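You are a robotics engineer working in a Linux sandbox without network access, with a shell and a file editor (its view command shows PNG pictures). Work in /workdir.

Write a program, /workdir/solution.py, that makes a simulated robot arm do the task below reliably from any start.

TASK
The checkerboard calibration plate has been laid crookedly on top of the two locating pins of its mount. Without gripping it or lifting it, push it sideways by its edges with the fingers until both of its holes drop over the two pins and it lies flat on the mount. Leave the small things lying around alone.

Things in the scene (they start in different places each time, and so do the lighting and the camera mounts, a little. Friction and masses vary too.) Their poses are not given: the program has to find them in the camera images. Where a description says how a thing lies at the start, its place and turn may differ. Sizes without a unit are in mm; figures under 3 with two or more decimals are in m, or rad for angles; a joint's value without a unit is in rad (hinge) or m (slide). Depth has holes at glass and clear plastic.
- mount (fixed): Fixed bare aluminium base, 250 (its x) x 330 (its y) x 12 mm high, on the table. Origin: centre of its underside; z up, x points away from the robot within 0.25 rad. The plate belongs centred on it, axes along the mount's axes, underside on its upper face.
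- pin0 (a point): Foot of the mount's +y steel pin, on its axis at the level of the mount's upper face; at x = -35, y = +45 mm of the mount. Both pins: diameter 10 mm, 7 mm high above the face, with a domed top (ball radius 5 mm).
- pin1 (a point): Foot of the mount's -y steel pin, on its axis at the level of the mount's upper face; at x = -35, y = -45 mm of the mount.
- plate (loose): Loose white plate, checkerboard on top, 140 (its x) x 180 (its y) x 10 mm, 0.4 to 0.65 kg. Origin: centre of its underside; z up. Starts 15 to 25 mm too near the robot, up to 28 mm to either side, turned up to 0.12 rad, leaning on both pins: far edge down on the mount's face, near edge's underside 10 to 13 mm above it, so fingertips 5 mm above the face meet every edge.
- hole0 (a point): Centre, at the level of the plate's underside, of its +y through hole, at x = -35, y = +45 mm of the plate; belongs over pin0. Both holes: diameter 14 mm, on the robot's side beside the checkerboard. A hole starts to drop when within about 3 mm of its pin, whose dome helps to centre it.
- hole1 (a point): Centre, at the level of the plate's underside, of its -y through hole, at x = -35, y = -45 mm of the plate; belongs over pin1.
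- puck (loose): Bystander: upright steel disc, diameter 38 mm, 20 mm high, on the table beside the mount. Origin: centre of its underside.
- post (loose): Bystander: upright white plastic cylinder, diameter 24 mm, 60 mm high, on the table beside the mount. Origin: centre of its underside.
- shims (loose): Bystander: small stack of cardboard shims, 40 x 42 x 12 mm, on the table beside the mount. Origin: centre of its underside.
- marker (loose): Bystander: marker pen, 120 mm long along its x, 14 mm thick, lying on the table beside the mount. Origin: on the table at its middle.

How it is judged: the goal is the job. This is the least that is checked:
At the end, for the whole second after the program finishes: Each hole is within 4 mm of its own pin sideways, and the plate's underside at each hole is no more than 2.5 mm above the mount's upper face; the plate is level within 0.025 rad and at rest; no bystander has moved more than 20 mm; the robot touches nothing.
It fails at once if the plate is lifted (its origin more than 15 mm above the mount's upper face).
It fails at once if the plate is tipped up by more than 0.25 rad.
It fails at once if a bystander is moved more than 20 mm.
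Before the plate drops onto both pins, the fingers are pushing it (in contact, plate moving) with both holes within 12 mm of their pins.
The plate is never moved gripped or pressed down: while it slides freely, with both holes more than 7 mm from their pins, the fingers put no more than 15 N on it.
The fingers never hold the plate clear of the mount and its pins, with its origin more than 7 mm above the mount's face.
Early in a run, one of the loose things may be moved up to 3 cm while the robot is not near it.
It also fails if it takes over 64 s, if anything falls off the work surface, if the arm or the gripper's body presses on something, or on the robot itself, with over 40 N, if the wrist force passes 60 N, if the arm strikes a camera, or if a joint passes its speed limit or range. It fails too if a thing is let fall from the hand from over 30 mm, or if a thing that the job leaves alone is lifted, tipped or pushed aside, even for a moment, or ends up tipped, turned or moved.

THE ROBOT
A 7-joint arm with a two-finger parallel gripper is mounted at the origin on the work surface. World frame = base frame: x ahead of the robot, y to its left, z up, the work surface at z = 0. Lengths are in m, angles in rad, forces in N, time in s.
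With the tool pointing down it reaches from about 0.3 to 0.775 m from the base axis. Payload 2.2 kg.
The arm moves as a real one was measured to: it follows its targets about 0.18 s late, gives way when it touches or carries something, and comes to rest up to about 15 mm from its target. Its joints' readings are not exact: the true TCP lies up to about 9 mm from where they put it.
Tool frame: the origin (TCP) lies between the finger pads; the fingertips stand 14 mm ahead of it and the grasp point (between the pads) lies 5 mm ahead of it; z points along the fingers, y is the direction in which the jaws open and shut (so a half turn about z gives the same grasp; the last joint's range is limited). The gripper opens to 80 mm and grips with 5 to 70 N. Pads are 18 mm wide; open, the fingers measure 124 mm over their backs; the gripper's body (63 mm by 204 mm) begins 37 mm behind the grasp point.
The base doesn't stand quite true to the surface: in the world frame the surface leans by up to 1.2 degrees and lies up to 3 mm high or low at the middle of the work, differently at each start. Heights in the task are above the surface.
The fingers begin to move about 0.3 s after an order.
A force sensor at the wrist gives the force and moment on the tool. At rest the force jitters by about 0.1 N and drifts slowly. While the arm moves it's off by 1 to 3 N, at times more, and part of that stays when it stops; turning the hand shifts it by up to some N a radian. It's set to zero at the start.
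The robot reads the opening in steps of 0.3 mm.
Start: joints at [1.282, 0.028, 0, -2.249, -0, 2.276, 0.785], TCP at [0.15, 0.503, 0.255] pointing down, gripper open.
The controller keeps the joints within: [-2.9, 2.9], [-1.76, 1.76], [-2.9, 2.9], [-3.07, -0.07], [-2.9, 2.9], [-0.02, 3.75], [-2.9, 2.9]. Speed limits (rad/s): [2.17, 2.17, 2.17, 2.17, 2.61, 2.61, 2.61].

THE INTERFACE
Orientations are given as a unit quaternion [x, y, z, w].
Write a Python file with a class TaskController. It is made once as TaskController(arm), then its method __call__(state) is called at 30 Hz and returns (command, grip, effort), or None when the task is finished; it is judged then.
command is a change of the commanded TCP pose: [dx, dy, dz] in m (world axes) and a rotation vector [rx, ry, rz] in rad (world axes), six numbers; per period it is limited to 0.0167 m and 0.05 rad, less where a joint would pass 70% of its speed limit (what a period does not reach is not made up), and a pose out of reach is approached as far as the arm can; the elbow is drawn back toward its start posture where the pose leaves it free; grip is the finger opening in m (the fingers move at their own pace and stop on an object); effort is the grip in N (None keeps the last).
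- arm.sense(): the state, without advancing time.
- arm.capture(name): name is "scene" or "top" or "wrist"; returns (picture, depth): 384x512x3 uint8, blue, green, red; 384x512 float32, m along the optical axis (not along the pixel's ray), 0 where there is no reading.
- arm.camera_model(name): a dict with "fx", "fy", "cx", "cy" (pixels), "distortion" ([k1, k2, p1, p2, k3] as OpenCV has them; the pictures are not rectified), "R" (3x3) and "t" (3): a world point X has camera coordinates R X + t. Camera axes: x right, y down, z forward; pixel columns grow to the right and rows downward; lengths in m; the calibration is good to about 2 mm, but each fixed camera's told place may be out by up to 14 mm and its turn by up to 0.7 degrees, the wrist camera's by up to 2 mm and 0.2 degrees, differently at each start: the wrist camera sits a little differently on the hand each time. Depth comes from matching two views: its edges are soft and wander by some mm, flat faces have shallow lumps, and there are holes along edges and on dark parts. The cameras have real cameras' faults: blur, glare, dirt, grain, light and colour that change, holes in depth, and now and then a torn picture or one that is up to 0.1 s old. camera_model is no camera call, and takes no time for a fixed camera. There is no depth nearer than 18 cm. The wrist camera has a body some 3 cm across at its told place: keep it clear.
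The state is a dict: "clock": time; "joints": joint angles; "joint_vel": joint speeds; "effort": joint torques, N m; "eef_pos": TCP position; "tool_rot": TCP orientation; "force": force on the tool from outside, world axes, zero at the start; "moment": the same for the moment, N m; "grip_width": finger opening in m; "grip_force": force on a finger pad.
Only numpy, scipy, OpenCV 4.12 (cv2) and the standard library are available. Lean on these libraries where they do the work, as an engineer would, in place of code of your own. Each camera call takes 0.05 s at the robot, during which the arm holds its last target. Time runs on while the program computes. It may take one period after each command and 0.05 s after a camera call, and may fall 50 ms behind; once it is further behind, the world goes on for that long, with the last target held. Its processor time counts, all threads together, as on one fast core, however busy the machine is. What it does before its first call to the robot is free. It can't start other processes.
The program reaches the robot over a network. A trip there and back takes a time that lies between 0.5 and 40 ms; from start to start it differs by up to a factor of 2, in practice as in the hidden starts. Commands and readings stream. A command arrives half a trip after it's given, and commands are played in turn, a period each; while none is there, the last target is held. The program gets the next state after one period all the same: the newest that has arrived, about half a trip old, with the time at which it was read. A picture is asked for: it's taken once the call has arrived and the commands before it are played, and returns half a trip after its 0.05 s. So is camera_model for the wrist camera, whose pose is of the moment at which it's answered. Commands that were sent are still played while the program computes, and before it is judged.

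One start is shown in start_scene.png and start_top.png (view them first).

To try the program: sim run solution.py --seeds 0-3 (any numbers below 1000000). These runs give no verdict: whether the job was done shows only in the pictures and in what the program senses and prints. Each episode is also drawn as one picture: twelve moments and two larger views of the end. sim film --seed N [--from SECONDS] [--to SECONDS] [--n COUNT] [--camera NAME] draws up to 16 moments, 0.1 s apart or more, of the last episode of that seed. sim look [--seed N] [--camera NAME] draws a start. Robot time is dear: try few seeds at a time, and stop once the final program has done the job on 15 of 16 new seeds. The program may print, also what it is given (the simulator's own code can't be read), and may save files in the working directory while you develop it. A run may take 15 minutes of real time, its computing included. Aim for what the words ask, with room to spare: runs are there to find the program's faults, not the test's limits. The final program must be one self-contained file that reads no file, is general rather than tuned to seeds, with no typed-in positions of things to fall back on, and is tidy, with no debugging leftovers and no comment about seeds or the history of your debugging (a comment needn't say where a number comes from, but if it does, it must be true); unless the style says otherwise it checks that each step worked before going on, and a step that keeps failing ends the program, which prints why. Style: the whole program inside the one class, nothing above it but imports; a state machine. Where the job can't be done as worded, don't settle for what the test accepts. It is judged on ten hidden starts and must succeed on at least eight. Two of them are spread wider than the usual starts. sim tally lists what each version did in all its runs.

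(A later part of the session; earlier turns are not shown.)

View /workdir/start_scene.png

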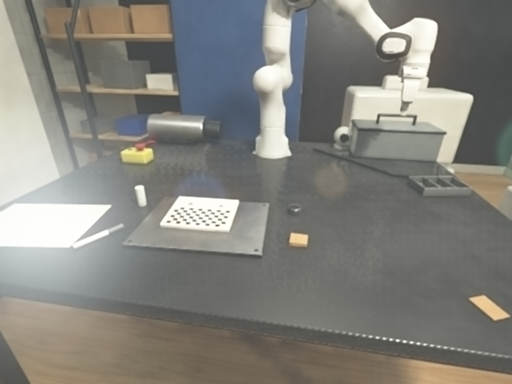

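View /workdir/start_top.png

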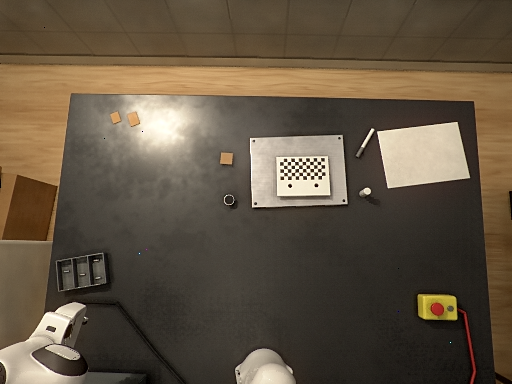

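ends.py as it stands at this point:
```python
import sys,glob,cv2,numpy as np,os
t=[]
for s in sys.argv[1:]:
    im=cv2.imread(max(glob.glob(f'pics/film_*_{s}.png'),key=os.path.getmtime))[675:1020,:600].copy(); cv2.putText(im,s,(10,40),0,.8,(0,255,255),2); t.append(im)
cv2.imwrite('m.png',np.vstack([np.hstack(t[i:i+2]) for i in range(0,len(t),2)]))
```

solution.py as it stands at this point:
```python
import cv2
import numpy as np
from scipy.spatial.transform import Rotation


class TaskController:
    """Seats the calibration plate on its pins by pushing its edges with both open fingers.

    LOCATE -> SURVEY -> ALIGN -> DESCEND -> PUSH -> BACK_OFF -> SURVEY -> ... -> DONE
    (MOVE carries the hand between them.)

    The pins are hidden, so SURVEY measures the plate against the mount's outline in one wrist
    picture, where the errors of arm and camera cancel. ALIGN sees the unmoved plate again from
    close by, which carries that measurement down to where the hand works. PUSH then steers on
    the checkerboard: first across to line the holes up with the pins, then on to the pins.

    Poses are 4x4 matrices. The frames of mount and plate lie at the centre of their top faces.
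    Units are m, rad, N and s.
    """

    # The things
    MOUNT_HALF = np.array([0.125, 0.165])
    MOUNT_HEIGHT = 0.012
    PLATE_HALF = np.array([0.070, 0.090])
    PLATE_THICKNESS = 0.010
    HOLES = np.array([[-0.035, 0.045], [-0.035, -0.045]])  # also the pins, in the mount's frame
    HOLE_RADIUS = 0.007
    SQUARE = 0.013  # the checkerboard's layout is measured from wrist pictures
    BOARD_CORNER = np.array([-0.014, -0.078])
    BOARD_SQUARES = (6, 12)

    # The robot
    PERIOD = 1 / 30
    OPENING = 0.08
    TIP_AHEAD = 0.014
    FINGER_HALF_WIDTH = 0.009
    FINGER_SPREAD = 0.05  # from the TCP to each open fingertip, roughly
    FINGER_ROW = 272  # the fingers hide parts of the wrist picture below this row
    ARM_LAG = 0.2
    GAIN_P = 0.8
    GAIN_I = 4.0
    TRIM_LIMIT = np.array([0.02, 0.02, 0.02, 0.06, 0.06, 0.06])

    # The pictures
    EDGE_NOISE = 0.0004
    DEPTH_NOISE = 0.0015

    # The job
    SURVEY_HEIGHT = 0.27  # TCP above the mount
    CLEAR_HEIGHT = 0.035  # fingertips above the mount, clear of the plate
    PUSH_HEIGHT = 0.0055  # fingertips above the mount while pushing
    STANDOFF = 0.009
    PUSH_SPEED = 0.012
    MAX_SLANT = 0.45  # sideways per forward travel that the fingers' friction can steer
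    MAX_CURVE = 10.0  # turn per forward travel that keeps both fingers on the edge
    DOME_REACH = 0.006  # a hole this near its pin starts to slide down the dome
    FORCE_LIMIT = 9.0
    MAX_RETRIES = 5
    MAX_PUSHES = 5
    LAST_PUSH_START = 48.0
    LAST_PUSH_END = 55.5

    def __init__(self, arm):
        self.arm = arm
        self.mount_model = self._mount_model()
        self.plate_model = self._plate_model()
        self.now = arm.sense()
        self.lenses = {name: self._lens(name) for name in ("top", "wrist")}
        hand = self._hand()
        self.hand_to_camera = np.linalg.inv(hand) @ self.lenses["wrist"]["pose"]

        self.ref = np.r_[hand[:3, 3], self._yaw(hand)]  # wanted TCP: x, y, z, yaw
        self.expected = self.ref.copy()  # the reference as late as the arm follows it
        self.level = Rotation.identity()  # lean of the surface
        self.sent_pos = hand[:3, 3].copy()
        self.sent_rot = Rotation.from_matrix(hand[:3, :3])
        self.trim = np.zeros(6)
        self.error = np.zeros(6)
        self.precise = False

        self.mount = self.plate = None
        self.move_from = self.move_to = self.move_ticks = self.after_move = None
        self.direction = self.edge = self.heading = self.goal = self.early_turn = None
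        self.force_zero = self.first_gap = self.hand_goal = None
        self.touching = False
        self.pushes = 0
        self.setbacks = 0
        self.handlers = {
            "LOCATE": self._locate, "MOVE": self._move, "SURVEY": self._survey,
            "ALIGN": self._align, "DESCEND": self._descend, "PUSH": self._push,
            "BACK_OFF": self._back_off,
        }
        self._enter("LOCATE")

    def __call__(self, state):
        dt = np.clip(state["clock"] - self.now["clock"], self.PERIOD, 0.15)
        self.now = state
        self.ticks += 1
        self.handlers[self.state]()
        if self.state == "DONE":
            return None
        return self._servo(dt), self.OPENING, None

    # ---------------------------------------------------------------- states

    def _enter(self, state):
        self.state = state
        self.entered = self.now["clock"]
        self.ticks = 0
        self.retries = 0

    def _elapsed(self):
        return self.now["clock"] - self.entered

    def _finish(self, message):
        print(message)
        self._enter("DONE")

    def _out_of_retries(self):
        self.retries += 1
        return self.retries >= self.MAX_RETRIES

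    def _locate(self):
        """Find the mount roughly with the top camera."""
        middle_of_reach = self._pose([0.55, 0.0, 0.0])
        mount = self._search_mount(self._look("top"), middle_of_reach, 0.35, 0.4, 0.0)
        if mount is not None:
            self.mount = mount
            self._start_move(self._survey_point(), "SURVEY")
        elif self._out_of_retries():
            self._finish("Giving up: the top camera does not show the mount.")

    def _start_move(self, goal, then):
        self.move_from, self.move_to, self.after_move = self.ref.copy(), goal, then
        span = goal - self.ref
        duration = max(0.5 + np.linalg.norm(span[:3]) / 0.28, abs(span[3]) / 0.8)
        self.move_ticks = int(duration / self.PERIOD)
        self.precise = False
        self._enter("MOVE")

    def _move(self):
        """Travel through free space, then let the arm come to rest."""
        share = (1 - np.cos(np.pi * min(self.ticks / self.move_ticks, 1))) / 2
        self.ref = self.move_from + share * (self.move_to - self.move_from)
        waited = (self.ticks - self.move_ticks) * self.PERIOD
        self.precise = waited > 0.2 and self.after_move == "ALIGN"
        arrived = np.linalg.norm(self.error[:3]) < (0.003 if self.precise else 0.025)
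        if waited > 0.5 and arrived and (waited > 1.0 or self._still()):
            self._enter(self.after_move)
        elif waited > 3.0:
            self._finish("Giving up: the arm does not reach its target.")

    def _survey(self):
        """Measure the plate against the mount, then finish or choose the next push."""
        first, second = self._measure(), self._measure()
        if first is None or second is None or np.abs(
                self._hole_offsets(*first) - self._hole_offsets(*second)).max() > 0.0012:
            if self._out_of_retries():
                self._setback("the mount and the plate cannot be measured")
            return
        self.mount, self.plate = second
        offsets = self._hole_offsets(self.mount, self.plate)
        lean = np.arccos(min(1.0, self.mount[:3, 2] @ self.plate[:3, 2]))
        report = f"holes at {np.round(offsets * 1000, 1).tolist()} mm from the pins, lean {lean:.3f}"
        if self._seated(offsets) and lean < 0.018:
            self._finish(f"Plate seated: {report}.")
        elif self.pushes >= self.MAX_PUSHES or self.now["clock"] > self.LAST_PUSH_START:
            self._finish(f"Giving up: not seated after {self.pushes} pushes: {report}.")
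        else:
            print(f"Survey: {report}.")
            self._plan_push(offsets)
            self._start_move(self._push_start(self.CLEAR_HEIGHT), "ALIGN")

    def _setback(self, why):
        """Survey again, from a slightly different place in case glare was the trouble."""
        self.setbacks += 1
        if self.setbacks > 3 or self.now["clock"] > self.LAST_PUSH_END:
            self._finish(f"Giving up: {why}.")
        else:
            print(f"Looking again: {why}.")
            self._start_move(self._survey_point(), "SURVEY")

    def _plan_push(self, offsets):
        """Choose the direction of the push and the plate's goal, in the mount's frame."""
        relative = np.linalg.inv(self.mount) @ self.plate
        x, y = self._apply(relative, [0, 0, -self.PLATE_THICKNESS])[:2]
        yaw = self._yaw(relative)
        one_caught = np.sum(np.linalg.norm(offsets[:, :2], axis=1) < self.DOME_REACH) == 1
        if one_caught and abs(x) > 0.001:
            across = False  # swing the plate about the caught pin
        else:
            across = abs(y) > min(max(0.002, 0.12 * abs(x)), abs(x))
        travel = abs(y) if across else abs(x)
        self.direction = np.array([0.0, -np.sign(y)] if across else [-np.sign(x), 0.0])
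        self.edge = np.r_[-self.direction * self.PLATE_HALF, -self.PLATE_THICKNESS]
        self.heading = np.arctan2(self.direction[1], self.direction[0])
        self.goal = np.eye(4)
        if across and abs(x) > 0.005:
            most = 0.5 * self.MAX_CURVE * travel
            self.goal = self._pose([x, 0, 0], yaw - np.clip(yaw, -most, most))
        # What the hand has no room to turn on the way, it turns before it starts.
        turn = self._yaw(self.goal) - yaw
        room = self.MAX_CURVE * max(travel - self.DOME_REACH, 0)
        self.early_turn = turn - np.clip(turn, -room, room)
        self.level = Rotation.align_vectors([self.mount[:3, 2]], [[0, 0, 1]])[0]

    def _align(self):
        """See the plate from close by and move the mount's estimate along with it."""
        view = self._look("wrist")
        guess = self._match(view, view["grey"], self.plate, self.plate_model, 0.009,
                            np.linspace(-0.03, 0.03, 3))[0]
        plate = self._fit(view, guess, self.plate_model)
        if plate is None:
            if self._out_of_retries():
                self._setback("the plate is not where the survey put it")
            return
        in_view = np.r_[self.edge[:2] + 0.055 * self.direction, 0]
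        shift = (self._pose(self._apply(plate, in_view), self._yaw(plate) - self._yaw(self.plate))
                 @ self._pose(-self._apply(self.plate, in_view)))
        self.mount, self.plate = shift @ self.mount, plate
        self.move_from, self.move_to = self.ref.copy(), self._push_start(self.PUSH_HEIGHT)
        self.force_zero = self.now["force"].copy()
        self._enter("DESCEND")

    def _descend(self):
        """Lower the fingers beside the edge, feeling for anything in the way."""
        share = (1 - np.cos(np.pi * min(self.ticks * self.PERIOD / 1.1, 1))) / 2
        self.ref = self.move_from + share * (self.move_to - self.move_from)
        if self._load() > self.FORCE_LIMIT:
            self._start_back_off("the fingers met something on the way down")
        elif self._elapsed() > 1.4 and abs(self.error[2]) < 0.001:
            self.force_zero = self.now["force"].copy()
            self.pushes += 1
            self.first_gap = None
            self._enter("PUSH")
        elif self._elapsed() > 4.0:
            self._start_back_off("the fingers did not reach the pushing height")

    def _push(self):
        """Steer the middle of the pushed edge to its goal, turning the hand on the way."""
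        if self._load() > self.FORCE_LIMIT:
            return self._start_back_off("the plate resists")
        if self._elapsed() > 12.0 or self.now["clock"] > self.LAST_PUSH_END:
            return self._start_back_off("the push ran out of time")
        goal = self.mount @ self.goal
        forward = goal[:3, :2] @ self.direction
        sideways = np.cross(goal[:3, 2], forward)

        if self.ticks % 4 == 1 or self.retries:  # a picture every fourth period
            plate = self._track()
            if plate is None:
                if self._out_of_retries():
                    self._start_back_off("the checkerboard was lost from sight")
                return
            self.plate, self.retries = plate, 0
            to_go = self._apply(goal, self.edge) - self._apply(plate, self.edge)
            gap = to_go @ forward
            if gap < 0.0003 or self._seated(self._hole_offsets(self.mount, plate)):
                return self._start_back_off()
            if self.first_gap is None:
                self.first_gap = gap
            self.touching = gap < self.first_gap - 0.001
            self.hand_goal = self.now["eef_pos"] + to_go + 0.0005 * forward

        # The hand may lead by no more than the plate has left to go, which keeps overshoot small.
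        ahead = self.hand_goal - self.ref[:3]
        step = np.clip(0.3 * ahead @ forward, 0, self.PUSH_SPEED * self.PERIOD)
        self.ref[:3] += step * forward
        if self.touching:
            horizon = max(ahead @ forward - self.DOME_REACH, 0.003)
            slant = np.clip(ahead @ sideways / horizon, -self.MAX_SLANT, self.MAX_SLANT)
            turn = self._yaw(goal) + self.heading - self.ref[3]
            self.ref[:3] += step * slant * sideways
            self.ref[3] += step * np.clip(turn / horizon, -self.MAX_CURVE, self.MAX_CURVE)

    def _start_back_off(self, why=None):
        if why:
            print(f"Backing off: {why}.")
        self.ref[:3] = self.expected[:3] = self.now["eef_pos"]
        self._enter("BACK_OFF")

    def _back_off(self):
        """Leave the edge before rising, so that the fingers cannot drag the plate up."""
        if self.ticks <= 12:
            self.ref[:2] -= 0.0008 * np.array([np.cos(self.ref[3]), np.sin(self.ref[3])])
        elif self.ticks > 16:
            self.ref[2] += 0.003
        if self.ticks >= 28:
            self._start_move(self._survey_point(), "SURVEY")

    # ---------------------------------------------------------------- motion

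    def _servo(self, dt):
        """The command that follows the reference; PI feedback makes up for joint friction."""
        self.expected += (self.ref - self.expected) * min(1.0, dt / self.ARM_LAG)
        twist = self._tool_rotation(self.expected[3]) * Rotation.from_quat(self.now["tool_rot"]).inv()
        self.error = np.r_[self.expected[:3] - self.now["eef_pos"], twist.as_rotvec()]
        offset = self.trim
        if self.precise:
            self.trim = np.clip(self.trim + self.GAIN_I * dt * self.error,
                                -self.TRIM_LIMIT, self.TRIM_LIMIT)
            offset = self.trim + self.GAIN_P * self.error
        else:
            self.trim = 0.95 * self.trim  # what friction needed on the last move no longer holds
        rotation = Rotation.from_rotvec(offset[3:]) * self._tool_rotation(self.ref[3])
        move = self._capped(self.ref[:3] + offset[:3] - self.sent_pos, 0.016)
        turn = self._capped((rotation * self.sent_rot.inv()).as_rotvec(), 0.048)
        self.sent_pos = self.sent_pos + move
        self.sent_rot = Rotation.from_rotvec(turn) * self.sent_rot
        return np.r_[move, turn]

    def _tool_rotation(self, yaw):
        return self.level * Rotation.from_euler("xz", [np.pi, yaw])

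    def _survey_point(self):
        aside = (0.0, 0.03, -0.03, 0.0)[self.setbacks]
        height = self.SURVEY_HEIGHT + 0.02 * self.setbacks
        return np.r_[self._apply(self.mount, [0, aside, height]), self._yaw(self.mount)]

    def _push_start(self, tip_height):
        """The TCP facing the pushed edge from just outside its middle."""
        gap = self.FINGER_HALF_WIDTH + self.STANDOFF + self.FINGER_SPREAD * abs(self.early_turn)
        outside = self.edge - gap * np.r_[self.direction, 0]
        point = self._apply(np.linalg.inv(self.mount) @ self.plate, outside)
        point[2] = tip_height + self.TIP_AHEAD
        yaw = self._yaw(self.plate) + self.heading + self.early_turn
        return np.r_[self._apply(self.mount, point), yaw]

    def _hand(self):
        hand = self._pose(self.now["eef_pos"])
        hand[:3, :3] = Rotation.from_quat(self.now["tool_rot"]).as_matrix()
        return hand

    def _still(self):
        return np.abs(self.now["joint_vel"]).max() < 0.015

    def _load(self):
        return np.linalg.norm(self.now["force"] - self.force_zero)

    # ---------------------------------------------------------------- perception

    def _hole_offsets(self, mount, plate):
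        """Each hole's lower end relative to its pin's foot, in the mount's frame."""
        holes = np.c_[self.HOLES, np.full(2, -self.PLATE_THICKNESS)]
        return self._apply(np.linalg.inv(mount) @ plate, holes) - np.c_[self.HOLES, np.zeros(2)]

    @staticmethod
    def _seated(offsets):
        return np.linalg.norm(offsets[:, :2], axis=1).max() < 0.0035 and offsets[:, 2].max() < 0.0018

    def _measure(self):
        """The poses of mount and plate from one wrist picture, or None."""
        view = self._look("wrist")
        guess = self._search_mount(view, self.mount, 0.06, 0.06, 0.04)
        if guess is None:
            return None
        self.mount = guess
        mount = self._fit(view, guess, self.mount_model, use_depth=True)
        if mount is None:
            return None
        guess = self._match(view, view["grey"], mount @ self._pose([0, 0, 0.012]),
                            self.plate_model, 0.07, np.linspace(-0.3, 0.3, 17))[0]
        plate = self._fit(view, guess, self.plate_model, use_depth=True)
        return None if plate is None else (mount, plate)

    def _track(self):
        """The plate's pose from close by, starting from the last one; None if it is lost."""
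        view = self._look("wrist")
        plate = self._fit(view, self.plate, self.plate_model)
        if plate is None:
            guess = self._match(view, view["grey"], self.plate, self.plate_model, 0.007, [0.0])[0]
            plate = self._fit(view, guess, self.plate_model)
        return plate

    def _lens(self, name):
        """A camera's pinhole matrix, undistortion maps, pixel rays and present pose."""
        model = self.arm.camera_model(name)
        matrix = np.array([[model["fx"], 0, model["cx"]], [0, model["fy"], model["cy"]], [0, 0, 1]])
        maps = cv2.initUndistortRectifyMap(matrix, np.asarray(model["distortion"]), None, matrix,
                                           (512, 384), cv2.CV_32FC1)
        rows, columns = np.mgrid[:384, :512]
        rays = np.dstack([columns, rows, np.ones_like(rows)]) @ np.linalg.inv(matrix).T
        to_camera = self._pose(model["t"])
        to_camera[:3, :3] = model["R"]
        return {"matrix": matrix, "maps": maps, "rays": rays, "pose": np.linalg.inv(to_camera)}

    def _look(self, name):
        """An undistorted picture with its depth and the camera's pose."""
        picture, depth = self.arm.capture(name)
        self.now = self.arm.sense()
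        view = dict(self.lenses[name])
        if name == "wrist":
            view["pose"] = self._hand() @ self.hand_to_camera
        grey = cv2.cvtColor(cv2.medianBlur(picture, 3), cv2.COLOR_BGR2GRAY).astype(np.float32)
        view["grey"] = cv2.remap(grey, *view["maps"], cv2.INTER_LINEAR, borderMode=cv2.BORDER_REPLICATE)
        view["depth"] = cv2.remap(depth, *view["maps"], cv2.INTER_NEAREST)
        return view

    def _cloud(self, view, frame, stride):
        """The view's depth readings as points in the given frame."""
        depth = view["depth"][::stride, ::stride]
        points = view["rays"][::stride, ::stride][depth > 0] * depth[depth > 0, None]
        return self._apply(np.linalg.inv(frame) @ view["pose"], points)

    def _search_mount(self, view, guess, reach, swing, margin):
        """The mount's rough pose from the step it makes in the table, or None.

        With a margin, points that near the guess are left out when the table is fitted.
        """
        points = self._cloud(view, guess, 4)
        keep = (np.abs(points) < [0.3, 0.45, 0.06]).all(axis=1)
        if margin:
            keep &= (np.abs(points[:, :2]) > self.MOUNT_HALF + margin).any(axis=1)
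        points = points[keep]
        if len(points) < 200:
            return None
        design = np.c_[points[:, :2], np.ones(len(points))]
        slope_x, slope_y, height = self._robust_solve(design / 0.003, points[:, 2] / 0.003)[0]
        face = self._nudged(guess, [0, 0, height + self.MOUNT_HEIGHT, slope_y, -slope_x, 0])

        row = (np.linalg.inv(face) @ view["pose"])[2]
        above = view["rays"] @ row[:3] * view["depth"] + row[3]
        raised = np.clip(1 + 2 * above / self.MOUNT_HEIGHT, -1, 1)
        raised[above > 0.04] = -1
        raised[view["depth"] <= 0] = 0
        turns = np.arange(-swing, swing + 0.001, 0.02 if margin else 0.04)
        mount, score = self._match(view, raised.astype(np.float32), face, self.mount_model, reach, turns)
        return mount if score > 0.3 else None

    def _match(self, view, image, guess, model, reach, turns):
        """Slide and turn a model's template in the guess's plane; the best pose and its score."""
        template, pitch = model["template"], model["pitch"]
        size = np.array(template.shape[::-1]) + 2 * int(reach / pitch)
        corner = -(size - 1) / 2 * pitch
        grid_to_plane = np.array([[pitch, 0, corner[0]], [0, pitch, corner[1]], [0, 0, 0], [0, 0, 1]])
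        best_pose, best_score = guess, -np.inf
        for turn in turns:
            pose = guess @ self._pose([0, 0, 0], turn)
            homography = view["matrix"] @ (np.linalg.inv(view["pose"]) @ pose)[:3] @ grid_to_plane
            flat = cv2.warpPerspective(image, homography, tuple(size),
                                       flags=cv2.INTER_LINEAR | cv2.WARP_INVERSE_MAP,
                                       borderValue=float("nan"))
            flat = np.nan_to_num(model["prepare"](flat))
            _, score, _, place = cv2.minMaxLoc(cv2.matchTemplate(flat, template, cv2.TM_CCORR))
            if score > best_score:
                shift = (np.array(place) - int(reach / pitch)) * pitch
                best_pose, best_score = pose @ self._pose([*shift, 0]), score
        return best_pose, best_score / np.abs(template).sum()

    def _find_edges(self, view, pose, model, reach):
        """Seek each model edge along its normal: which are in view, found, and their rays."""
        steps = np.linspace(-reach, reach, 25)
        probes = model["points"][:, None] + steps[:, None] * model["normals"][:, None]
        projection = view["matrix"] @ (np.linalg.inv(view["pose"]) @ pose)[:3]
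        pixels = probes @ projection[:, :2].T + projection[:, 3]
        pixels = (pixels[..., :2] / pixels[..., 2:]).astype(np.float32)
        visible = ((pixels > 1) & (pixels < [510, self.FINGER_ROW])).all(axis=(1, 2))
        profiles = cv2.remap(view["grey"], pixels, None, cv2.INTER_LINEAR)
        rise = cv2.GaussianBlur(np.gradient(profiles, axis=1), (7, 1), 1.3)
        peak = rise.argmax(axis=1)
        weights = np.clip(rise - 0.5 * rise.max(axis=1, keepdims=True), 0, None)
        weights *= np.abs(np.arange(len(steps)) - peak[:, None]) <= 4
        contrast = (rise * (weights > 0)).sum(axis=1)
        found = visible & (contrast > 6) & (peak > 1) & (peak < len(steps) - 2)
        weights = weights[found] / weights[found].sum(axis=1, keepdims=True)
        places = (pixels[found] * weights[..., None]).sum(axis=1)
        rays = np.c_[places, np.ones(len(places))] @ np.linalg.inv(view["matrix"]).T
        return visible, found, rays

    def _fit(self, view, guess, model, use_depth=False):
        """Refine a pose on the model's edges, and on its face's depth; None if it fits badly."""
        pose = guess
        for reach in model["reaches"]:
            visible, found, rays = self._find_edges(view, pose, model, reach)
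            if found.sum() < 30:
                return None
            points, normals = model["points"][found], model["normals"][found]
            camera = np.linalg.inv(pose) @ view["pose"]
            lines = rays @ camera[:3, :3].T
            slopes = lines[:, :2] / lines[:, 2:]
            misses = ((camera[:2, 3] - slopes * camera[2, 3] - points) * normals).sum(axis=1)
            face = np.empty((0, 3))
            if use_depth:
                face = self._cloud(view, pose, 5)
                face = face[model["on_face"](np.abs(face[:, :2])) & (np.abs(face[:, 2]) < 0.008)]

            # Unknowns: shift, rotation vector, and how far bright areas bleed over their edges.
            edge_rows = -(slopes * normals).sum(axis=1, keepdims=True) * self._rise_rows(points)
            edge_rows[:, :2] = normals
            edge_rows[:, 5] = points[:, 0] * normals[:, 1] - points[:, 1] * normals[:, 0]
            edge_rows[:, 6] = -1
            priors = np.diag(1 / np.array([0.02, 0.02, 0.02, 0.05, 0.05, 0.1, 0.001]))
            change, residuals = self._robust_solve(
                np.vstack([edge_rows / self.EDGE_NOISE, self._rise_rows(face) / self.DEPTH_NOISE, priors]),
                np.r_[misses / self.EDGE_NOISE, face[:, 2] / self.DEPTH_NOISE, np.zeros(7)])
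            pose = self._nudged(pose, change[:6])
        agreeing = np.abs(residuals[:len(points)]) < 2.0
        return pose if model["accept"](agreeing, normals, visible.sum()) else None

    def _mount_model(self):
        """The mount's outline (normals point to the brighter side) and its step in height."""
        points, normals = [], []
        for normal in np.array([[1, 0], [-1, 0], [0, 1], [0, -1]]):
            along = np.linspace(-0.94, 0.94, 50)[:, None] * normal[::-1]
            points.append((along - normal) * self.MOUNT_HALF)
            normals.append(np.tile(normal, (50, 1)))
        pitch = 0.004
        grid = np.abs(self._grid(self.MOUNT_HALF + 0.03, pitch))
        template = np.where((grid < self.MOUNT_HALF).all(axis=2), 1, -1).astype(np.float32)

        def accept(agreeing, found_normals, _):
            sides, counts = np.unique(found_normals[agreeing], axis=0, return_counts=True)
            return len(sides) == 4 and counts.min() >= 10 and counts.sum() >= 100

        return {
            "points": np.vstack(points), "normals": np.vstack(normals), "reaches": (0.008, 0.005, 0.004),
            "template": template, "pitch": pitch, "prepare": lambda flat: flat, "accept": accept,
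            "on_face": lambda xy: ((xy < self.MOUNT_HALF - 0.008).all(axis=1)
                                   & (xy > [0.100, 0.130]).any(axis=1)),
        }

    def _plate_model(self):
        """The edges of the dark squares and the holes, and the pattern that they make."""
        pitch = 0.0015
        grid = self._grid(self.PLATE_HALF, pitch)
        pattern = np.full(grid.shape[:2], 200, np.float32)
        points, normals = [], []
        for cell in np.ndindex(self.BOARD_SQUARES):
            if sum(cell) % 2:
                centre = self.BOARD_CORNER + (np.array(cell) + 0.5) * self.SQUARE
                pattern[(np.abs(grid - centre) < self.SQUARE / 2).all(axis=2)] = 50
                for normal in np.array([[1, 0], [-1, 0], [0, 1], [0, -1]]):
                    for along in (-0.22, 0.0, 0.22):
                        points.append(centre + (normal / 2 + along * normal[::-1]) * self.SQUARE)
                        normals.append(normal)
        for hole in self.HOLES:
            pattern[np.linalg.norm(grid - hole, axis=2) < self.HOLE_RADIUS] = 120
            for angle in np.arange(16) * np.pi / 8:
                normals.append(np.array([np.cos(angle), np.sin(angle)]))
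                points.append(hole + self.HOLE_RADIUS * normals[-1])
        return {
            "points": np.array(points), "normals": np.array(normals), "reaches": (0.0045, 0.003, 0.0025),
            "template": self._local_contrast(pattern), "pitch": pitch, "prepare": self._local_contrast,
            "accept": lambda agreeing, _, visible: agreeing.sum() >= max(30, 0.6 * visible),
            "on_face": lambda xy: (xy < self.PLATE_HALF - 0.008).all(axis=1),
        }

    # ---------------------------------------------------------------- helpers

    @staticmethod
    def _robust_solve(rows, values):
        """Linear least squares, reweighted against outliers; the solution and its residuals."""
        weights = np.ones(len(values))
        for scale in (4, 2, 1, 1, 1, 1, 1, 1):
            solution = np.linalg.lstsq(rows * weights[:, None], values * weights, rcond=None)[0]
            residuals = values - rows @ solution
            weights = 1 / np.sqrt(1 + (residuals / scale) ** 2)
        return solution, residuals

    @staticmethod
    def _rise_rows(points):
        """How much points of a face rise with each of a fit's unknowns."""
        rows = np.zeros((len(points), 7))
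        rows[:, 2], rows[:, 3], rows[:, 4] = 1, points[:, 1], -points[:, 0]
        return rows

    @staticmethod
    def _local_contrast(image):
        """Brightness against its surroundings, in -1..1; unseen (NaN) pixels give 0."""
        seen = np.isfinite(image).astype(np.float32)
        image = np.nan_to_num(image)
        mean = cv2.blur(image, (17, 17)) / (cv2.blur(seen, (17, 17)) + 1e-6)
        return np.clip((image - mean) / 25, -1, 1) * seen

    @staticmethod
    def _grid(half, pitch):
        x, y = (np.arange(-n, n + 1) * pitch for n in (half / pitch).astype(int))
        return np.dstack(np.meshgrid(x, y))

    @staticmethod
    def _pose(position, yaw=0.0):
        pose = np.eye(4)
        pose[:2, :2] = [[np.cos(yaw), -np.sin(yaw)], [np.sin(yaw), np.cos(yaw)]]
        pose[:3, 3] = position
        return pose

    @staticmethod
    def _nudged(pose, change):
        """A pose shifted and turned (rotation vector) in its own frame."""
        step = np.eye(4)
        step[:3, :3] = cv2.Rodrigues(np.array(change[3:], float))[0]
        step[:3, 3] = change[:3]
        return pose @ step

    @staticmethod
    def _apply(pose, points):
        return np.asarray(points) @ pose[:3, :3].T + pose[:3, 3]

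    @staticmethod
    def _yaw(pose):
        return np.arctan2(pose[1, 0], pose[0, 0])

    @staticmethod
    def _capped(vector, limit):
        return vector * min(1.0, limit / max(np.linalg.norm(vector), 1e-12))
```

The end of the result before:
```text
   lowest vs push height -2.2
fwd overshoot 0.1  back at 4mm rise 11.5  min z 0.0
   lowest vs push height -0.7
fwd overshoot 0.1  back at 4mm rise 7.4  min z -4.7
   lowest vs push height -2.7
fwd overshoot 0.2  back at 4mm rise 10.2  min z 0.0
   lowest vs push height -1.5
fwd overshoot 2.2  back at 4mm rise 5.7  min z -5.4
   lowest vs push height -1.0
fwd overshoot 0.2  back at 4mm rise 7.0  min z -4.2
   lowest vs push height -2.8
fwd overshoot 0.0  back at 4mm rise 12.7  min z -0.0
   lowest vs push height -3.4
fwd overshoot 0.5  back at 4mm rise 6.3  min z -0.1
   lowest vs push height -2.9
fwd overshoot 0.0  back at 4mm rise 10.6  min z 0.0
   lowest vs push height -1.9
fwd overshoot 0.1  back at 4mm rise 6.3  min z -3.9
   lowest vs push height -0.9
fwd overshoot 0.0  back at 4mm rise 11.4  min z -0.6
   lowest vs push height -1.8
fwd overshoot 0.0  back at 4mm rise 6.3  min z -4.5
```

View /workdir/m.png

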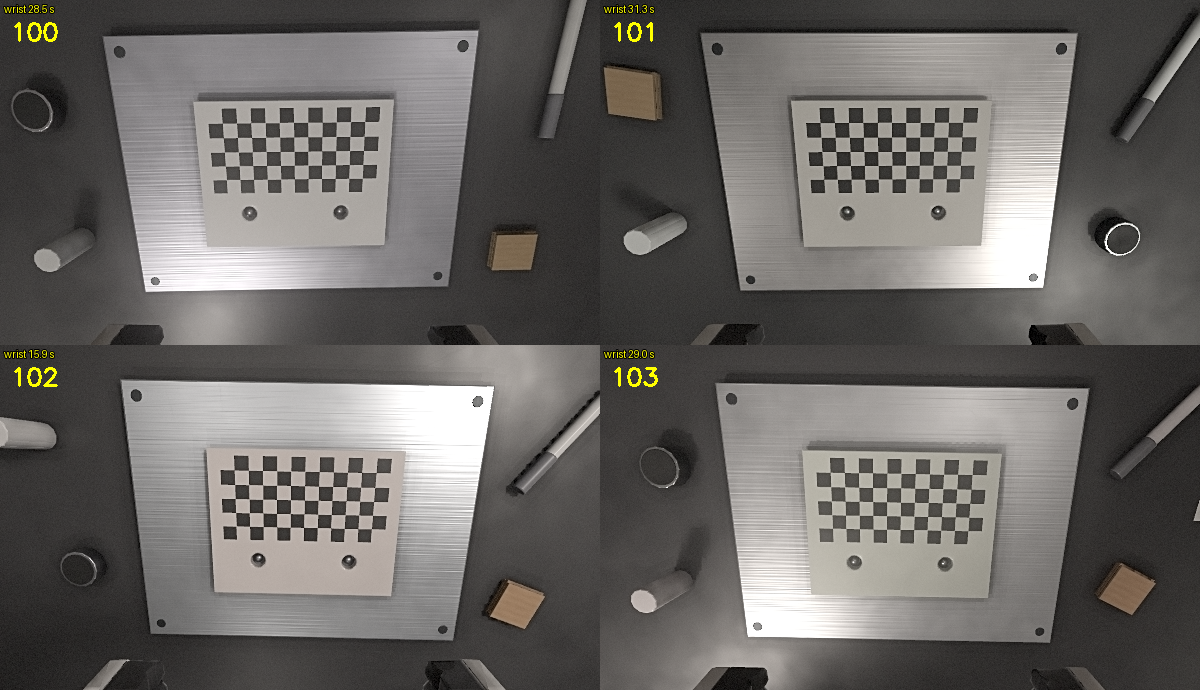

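```bash
cd /workdir; python3 - <<'E'
s=open('solution.py').read()
a=s.index('        """Leave the edge before'); b=s.index('        if self.ticks >= 28')
s=s[:a]+'''        """Leave the edge on a slope, since the arm sags as its joints reverse, then rise."""
        if self.ticks <= 14:
            self.ref[:2] -= 0.0008 * np.array([np.cos(self.ref[3]), np.sin(self.ref[3])])
            self.ref[2] += 0.0006
        else:
            self.ref[2] += 0.002
'''+s[b:]
open('solution.py','w').write(s)
E
cat solution.py dbg_tail.py > dev.py; sim run dev.py --seeds 3-4; python3 - <<'E'
import pickle,glob,numpy as np
np.set_printoptions(precision=1,suppress=True,linewidth=200)
for f in sorted(glob.glob('/workdir/data/r_*'))[-2:]:
    L=pickle.load(open(f,'rb'))['log']
    for i in range(1,len(L)):
        if L[i][0]=='BACK_OFF' and L[i-1][0]!='BACK_OFF':
            u=np.array([np.cos(L[i][2][3]),np.sin(L[i][2][3]),0]); P=np.array([l[1]['eef_pos'] for l in L[i:i+28:2]])-L[i][1]['eef_pos']
            print('fwd',P@u*1e3,'\nz  ',P[:,2]*1e3)
E
```

```text
seed 3: ran (27.57 s, 0.38 s of it while the program computed)
  peaks (forces smoothed over 0.04 s; joint_speed as a share of its limit): {'wrist_N': 1.35, 'joint_speed': 0.55}
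  printed:
    Survey: holes at [[-20.7, -1.0, 8.3], [-28.0, -0.7, 8.9]] mm from the pins, lean 0.076.
    Survey: holes at [[-21.6, 2.0, 8.5], [-27.9, 2.3, 9.1]] mm from the pins, lean 0.077.
    Plate seated: holes at [[-1.7, -0.7, -0.0], [-1.6, -0.7, -0.1]] mm from the pins, lean 0.004.
    /workdir/data/r_1799219563333.pkl LOCATE@0.0 MOVE@0.1 SURVEY@4.2 MOVE@4.4 ALIGN@7.4 DESCEND@7.5 PUSH@8.9 BACK_OFF@11.7 MOVE@12.6 SURVEY@15.0 MOVE@15.2 ALIGN@17.3 DESCEND@17.4 PUSH@18.8 BACK_OFF@23.2 MOVE@24.1 SURVEY@25.9 DONE@26.2
seed 4: ran (27.06 s, 0.41 s of it while the program computed)
  peaks (forces smoothed over 0.04 s; joint_speed as a share of its limit): {'wrist_N': 1.2, 'joint_speed': 0.54}
  printed:
    Survey: holes at [[-15.4, -4.6, 8.2], [-22.2, -4.4, 8.6]] mm from the pins, lean 0.073.
    Survey: holes at [[-16.9, 1.2, 8.3], [-21.3, 1.3, 8.6]] mm from the pins, lean 0.077.
    Plate seated: holes at [[-1.1, -0.4, -0.0], [-0.9, -0.4, -0.0]] mm from the pins, lean 0.003.
    /workdir/data/r_1799219562968.pkl LOCATE@0.0 MOVE@0.1 SURVEY@4.1 MOVE@4.3 ALIGN@7.1 DESCEND@7.2 PUSH@8.7 BACK_OFF@11.8 MOVE@12.7 SURVEY@15.2 MOVE@15.4 ALIGN@17.6 DESCEND@17.7 PUSH@19.1 BACK_OFF@22.6 MOVE@23.6 SURVEY@25.4 DONE@25.6
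seed 3 drawn, picture: /workdir/pics/film_12_3.png
seed 4 drawn, picture: /workdir/pics/film_12_4.png
2 run
fwd [  0.    0.3   0.4   0.4   0.3  -0.3  -1.5  -3.5  -5.9  -8.5 -11.1 -13.  -13.8 -13.4] 
z   [ 0.   0.1  0.2  0.2  0.3  1.1  2.5  4.5  6.8  9.1 11.2 13.5 16.3 20. ]
fwd [  0.    1.6   2.1   2.1   1.8   1.5   1.2   0.7  -0.7  -3.   -5.8  -8.2  -9.6 -10.1] 
z   [ 0.   0.7  0.8  0.8  0.8  0.7  0.6  0.6  1.   2.1  4.5  8.6 14.6 21.8]
fwd [  0.    0.7   0.6   0.5   0.2  -0.9  -2.6  -4.8  -7.1  -9.3 -11.2 -12.6 -13.  -12.7] 
z   [ 0.   0.1  0.1  0.1  0.5  1.5  3.   5.   7.1  8.8 10.3 12.1 15.1 19.5]
fwd [  0.    0.    0.1   0.3   0.3   0.3   0.3  -0.   -1.2  -3.4  -6.4  -9.2 -10.9 -11.4] 
z   [ 0.  -0.7 -1.  -1.  -1.  -1.  -0.9 -0.5  0.6  2.5  5.4  9.7 15.4 22. ]
```

```bash
cd /workdir; sim run solution.py --seeds 2000-2007 | grep -v drawn; python3 ends.py 2000 2001 2002 2003 2004 2005 2006 2007
```

View /workdir/m.png

```text
seed 2000: ran (28.12 s, 0.4 s of it while the program computed)
  peaks (forces smoothed over 0.04 s; joint_speed as a share of its limit): {'wrist_N': 1.53, 'joint_speed': 0.56}
  printed:
    Survey: holes at [[-17.8, -12.2, 8.2], [-19.7, -12.2, 8.2]] mm from the pins, lean 0.076.
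    Survey: holes at [[-18.9, -0.1, 8.1], [-19.3, -0.1, 8.1]] mm from the pins, lean 0.078.
    Plate seated: holes at [[-1.6, -0.8, -0.2], [-1.5, -0.8, -0.3]] mm from the pins, lean 0.004.
seed 2001: ran (29.04 s, 0.32 s of it while the program computed)
  peaks (forces smoothed over 0.04 s; joint_speed as a share of its limit): {'wrist_N': 1.13, 'joint_speed': 0.51}
  printed:
    Survey: holes at [[-24.4, -11.6, 8.5], [-18.2, -11.4, 7.9]] mm from the pins, lean 0.073.
    Survey: holes at [[-20.6, -1.5, 8.3], [-18.4, -1.5, 8.1]] mm from the pins, lean 0.076.
    Plate seated: holes at [[-1.5, -0.8, -0.2], [-1.7, -0.8, -0.1]] mm from the pins, lean 0.002.
seed 2002: ran (28.32 s, 0.4 s of it while the program computed)
  peaks (forces smoothed over 0.04 s; joint_speed as a share of its limit): {'wrist_N': 2.03, 'joint_speed': 0.57}
  printed:
    Survey: holes at [[-15.0, -16.8, 7.8], [-22.0, -16.5, 8.1]] mm from the pins, lean 0.072.
    Survey: holes at [[-17.1, -0.1, 8.0], [-17.5, -0.1, 8.0]] mm from the pins, lean 0.075.
    Plate seated: holes at [[-1.9, -0.5, -0.1], [-1.8, -0.5, -0.3]] mm from the pins, lean 0.005.
seed 2003: ran (28.68 s, 0.35 s of it while the program computed)
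  peaks (forces smoothed over 0.04 s; joint_speed as a share of its limit): {'wrist_N': 1.25, 'joint_speed': 0.58}
  printed:
    Survey: holes at [[-12.7, -18.2, 7.7], [-18.2, -18.0, 8.0]] mm from the pins, lean 0.068.
    Survey: holes at [[-15.8, 0.6, 8.2], [-16.1, 0.6, 8.2]] mm from the pins, lean 0.074.
    Plate seated: holes at [[-1.6, -0.4, -0.0], [-1.5, -0.4, 0.1]] mm from the pins, lean 0.004.
seed 2004: ran (30.29 s, 0.35 s of it while the program computed)
  peaks (forces smoothed over 0.04 s; joint_speed as a share of its limit): {'wrist_N': 1.25, 'joint_speed': 0.52}
  printed:
    Survey: holes at [[-20.3, -25.3, 8.4], [-19.4, -25.3, 8.3]] mm from the pins, lean 0.075.
    Survey: holes at [[-17.9, -0.8, 8.3], [-18.1, -0.8, 8.3]] mm from the pins, lean 0.076.
    Plate seated: holes at [[-1.2, -0.6, -0.1], [-1.3, -0.6, -0.1]] mm from the pins, lean 0.003.
seed 2005: ran (27.84 s, 0.46 s of it while the program computed)
  peaks (forces smoothed over 0.04 s; joint_speed as a share of its limit): {'wrist_N': 1.92, 'joint_speed': 0.55}
  printed:
    Survey: holes at [[-27.1, 3.6, 8.6], [-23.1, 3.7, 8.5]] mm from the pins, lean 0.079.
    Survey: holes at [[-27.8, -0.8, 8.9], [-24.8, -0.7, 8.7]] mm from the pins, lean 0.082.
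    Plate seated: holes at [[-1.5, -0.5, -0.1], [-1.6, -0.5, -0.2]] mm from the pins, lean 0.002.
seed 2006: ran (29.84 s, 0.1 s of it while the program computed)
  peaks (forces smoothed over 0.04 s; joint_speed as a share of its limit): {'wrist_N': 1.75, 'joint_speed': 0.54}
  printed:
    Survey: holes at [[-21.2, 26.7, 8.9], [-23.3, 26.7, 8.9]] mm from the pins, lean 0.081.
    Survey: holes at [[-22.9, 0.5, 8.8], [-22.6, 0.5, 8.7]] mm from the pins, lean 0.079.
    Plate seated: holes at [[-1.4, -0.3, 0.2], [-1.4, -0.3, 0.2]] mm from the pins, lean 0.002.
seed 2007: ran (28.08 s)
  peaks (forces smoothed over 0.04 s; joint_speed as a share of its limit): {'wrist_N': 1.95, 'joint_speed': 0.54}
  printed:
    Survey: holes at [[-18.1, 9.4, 7.9], [-26.7, 9.8, 8.4]] mm from the pins, lean 0.074.
    Survey: holes at [[-18.7, 1.7, 8.1], [-24.0, 1.9, 8.4]] mm from the pins, lean 0.076.
    Plate seated: holes at [[-1.8, 0.9, -0.3], [-1.6, 0.9, -0.3]] mm from the pins, lean 0.003.
8 run
```

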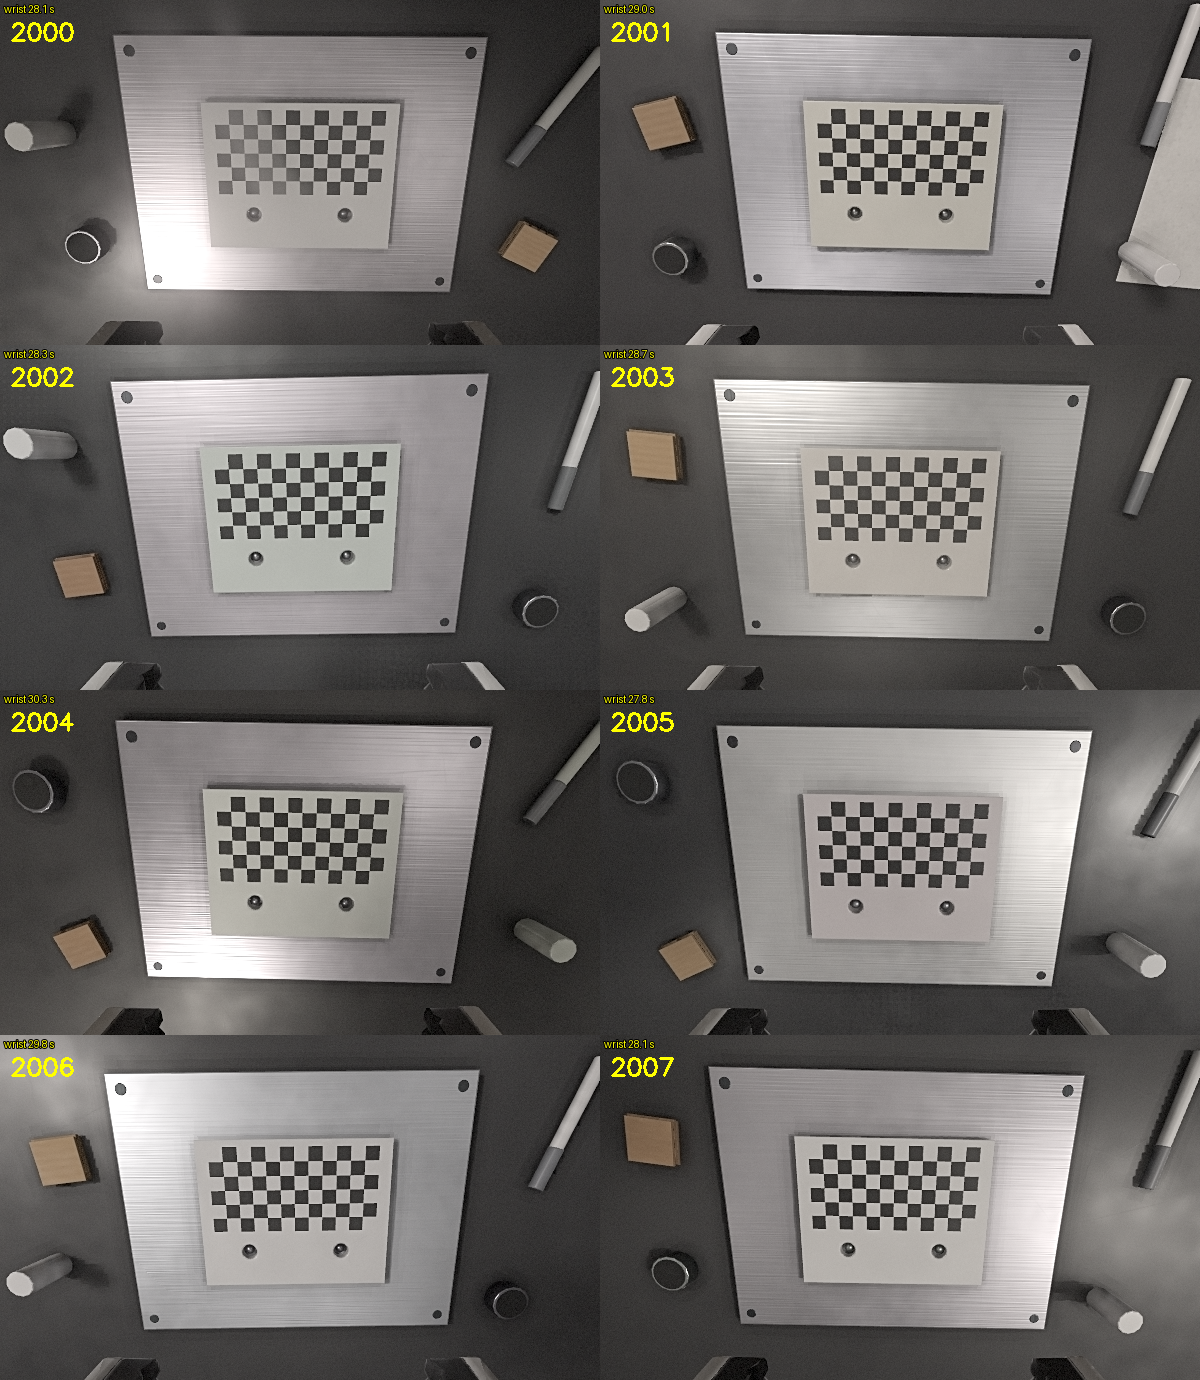

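```bash
cd /workdir; sim run solution.py --seeds 2008-2015 | grep -v drawn; python3 ends.py 2008 2009 2010 2011 2012 2013 2014 2015; sim tally
```

View /workdir/m.png

```text
seed 2008: ran (29.64 s, 0.05 s of it while the program computed)
  peaks (forces smoothed over 0.04 s; joint_speed as a share of its limit): {'wrist_N': 1.48, 'joint_speed': 0.52}
  printed:
    Survey: holes at [[-27.4, 11.1, 8.8], [-17.9, 11.6, 8.1]] mm from the pins, lean 0.073.
    Survey: holes at [[-25.7, -2.2, 8.8], [-19.7, -2.0, 8.5]] mm from the pins, lean 0.075.
    Plate seated: holes at [[-1.0, -0.7, 0.1], [-1.3, -0.7, 0.1]] mm from the pins, lean 0.001.
seed 2009: ran (30.37 s, 0.33 s of it while the program computed)
  peaks (forces smoothed over 0.04 s; joint_speed as a share of its limit): {'wrist_N': 1.61, 'joint_speed': 0.53}
  printed:
    Survey: holes at [[-19.8, -15.9, 8.3], [-24.3, -15.8, 8.4]] mm from the pins, lean 0.077.
    Survey: holes at [[-22.0, -0.3, 8.3], [-23.0, -0.3, 8.4]] mm from the pins, lean 0.077.
    Plate seated: holes at [[-1.4, -0.7, -0.2], [-1.6, -0.7, -0.2]] mm from the pins, lean 0.003.
seed 2010: ran (15.8 s, 0.21 s of it while the program computed)
  peaks (forces smoothed over 0.04 s; joint_speed as a share of its limit): {'wrist_N': 1.17, 'joint_speed': 0.28}
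  printed:
    Survey: holes at [[-20.4, -3.3, 8.2], [-12.7, -3.0, 7.8]] mm from the pins, lean 0.070.
    Plate seated: holes at [[-0.6, -0.1, -0.0], [-0.3, -0.1, 0.0]] mm from the pins, lean 0.002.
seed 2011: ran (27.77 s, 0.31 s of it while the program computed)
  peaks (forces smoothed over 0.04 s; joint_speed as a share of its limit): {'wrist_N': 1.17, 'joint_speed': 0.57}
  printed:
    Survey: holes at [[-23.1, -10.1, 8.2], [-14.4, -9.7, 7.8]] mm from the pins, lean 0.071.
    Survey: holes at [[-19.8, -2.4, 8.3], [-14.1, -2.2, 7.9]] mm from the pins, lean 0.075.
    Plate seated: holes at [[-1.2, -0.4, -0.1], [-0.7, -0.4, -0.0]] mm from the pins, lean 0.003.
seed 2012: ran (29.02 s, 0.39 s of it while the program computed)
  peaks (forces smoothed over 0.04 s; joint_speed as a share of its limit): {'wrist_N': 1.49, 'joint_speed': 0.53}
  printed:
    Survey: holes at [[-16.3, 17.0, 7.9], [-17.8, 17.0, 8.1]] mm from the pins, lean 0.075.
    Survey: holes at [[-17.3, -0.8, 8.1], [-17.9, -0.8, 8.1]] mm from the pins, lean 0.074.
    Plate seated: holes at [[-1.2, -0.8, 0.0], [-1.4, -0.8, -0.0]] mm from the pins, lean 0.004.
seed 2013: ran (26.78 s, 0.26 s of it while the program computed)
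  peaks (forces smoothed over 0.04 s; joint_speed as a share of its limit): {'wrist_N': 1.21, 'joint_speed': 0.55}
  printed:
    Survey: holes at [[-21.5, -1.3, 8.3], [-11.6, -0.8, 7.7]] mm from the pins, lean 0.070.
    Survey: holes at [[-21.5, -3.2, 8.3], [-12.2, -2.7, 7.6]] mm from the pins, lean 0.071.
    Plate seated: holes at [[-0.7, 0.6, -0.2], [1.2, 0.6, -0.2]] mm from the pins, lean 0.003.
seed 2014: ran (30.52 s, 0.36 s of it while the program computed)
  peaks (forces smoothed over 0.04 s; joint_speed as a share of its limit): {'wrist_N': 5.19, 'joint_speed': 0.53}
  printed:
    Survey: holes at [[-20.4, 25.2, 7.9], [-14.7, 25.4, 7.8]] mm from the pins, lean 0.073.
    Survey: holes at [[-19.6, -1.1, 8.3], [-19.5, -1.1, 8.1]] mm from the pins, lean 0.078.
    Plate seated: holes at [[-1.7, -0.7, -0.2], [-1.9, -0.7, -0.3]] mm from the pins, lean 0.002.
seed 2015: ran (30.09 s, 0.31 s of it while the program computed)
  peaks (forces smoothed over 0.04 s; joint_speed as a share of its limit): {'wrist_N': 1.36, 'joint_speed': 0.54}
  printed:
    Survey: holes at [[-27.5, -24.2, 9.0], [-19.6, -23.8, 8.5]] mm from the pins, lean 0.076.
    Survey: holes at [[-20.2, -0.6, 8.6], [-20.6, -0.6, 8.7]] mm from the pins, lean 0.079.
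    Plate seated: holes at [[-1.3, -0.9, 0.0], [-1.4, -0.9, 0.1]] mm from the pins, lean 0.004.
8 run
version 1, probe.py: 1 runs, on seeds 0; peak wrist force 1 N, highest fall 0 mm, largest shift of a thing to be left alone 0 mm
version 2, dev.py: 1 runs, on seeds 0; peak wrist force 1 N, highest fall 0 mm, largest shift of a thing to be left alone 0 mm
version 3, dev.py: 2 runs, on seeds 1-2; peak wrist force 2 N, highest fall 1 mm, largest shift of a thing to be left alone 0 mm
version 4, devA.py: 1 runs, on seeds 0; peak wrist force 2 N, highest fall 0 mm, largest shift of a thing to be left alone 0 mm
version 5, devB.py: 1 runs, on seeds 0; peak wrist force 2 N, highest fall 0 mm, largest shift of a thing to be left alone 0 mm
version 6, solution.py: 4 runs, on seeds 100-103; peak wrist force 2 N, highest fall 1 mm, largest shift of a thing to be left alone 0 mm
version 7, dev.py: 2 runs, on seeds 3-4; peak wrist force 1 N, highest fall 0 mm, largest shift of a thing to be left alone 0 mm
version 8, solution.py as it stands: 16 runs, on seeds 2000-2015; peak wrist force 5 N, highest fall 1 mm, largest shift of a thing to be left alone 0 mm
```

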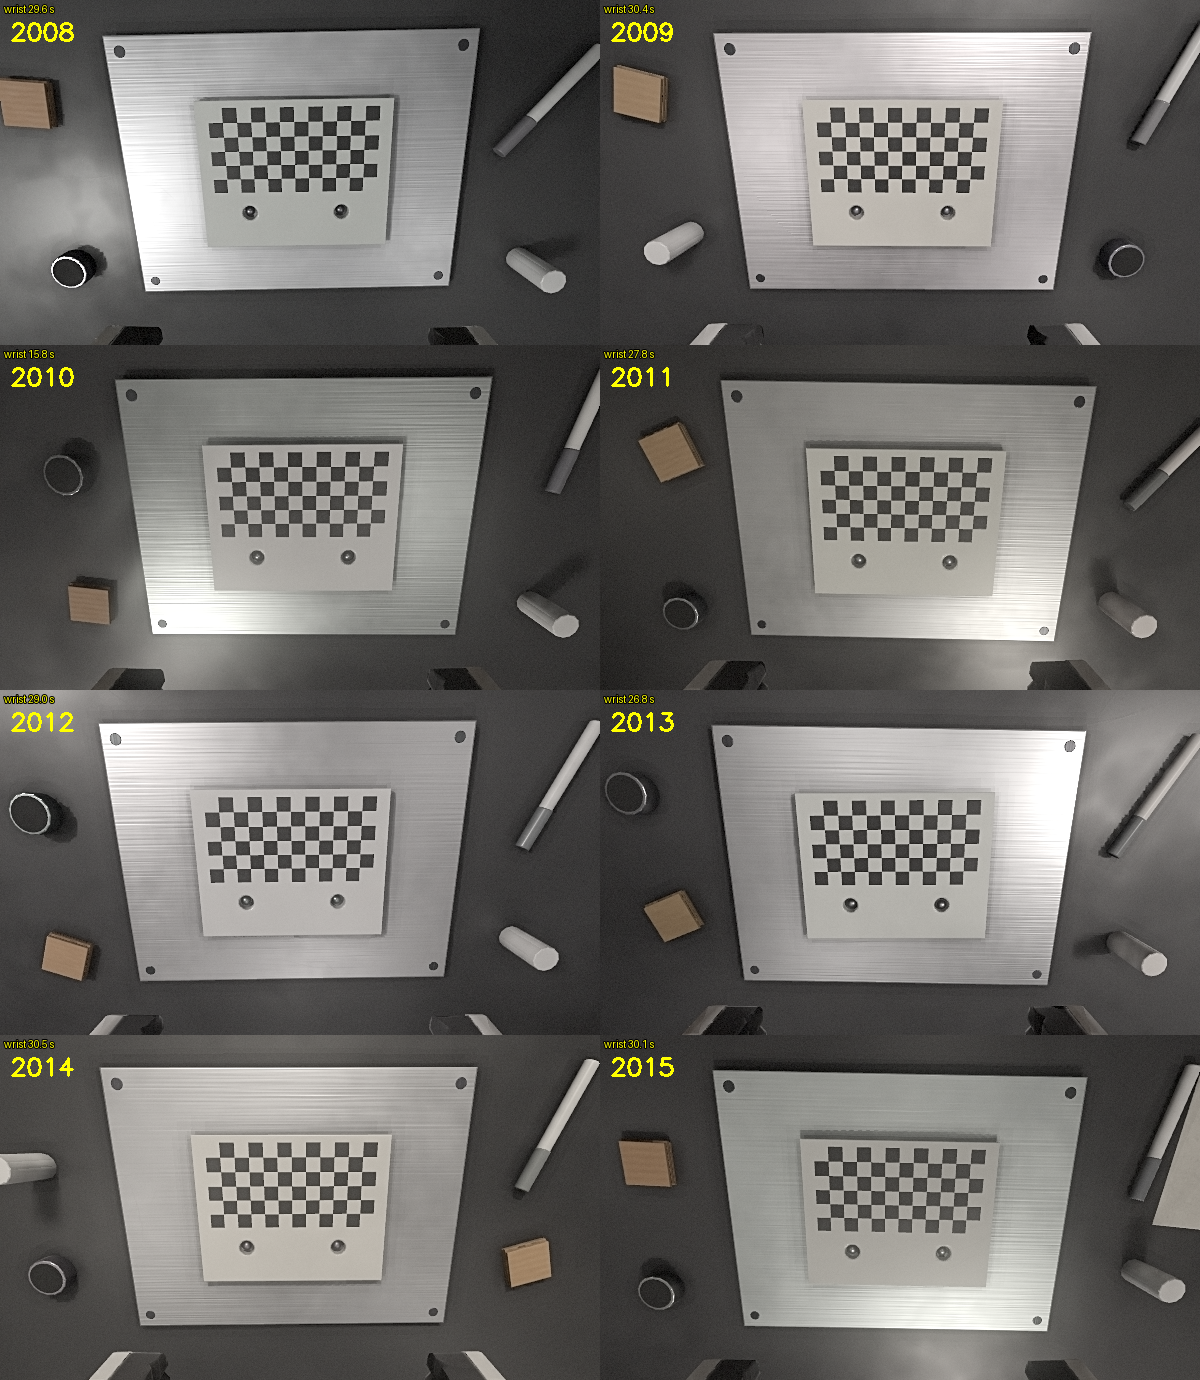

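```bash
cd /workdir; f=$(sim film --seed 2014 --from 8 --to 27 --n 16 --camera wrist | grep -o '/workdir/[^ ]*png'); cp $f m.png; echo $f; rm -rf data dev*.py t0.py t1.py v.py v2.py rec.py an.py sh.py probe.py dbg_tail.py ends.py m2.png __pycache__; python3 -m pyflakes solution.py 2>&1 | head -3; wc -l solution.py
```

View /workdir/m.png

```text
/workdir/pics/part_0_2014.png
606 solution.py
```

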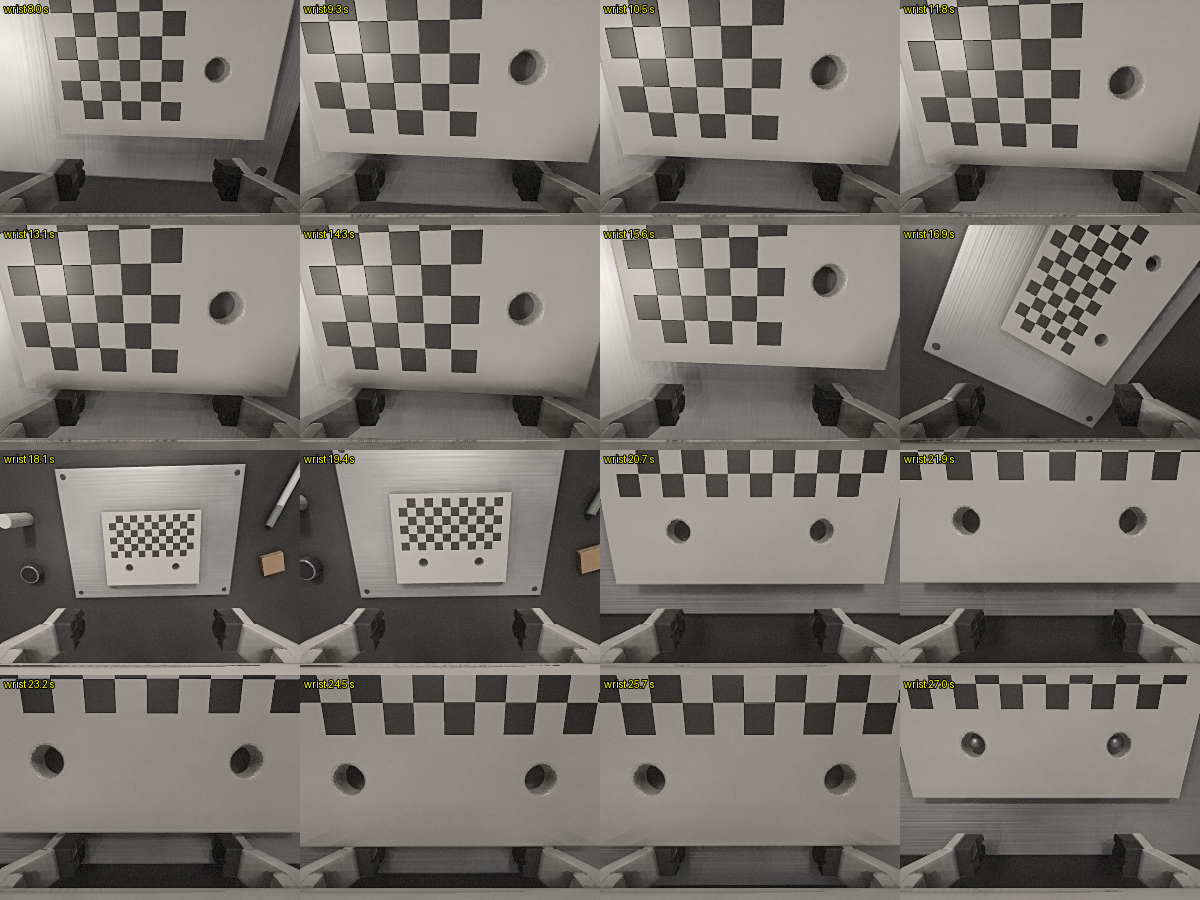

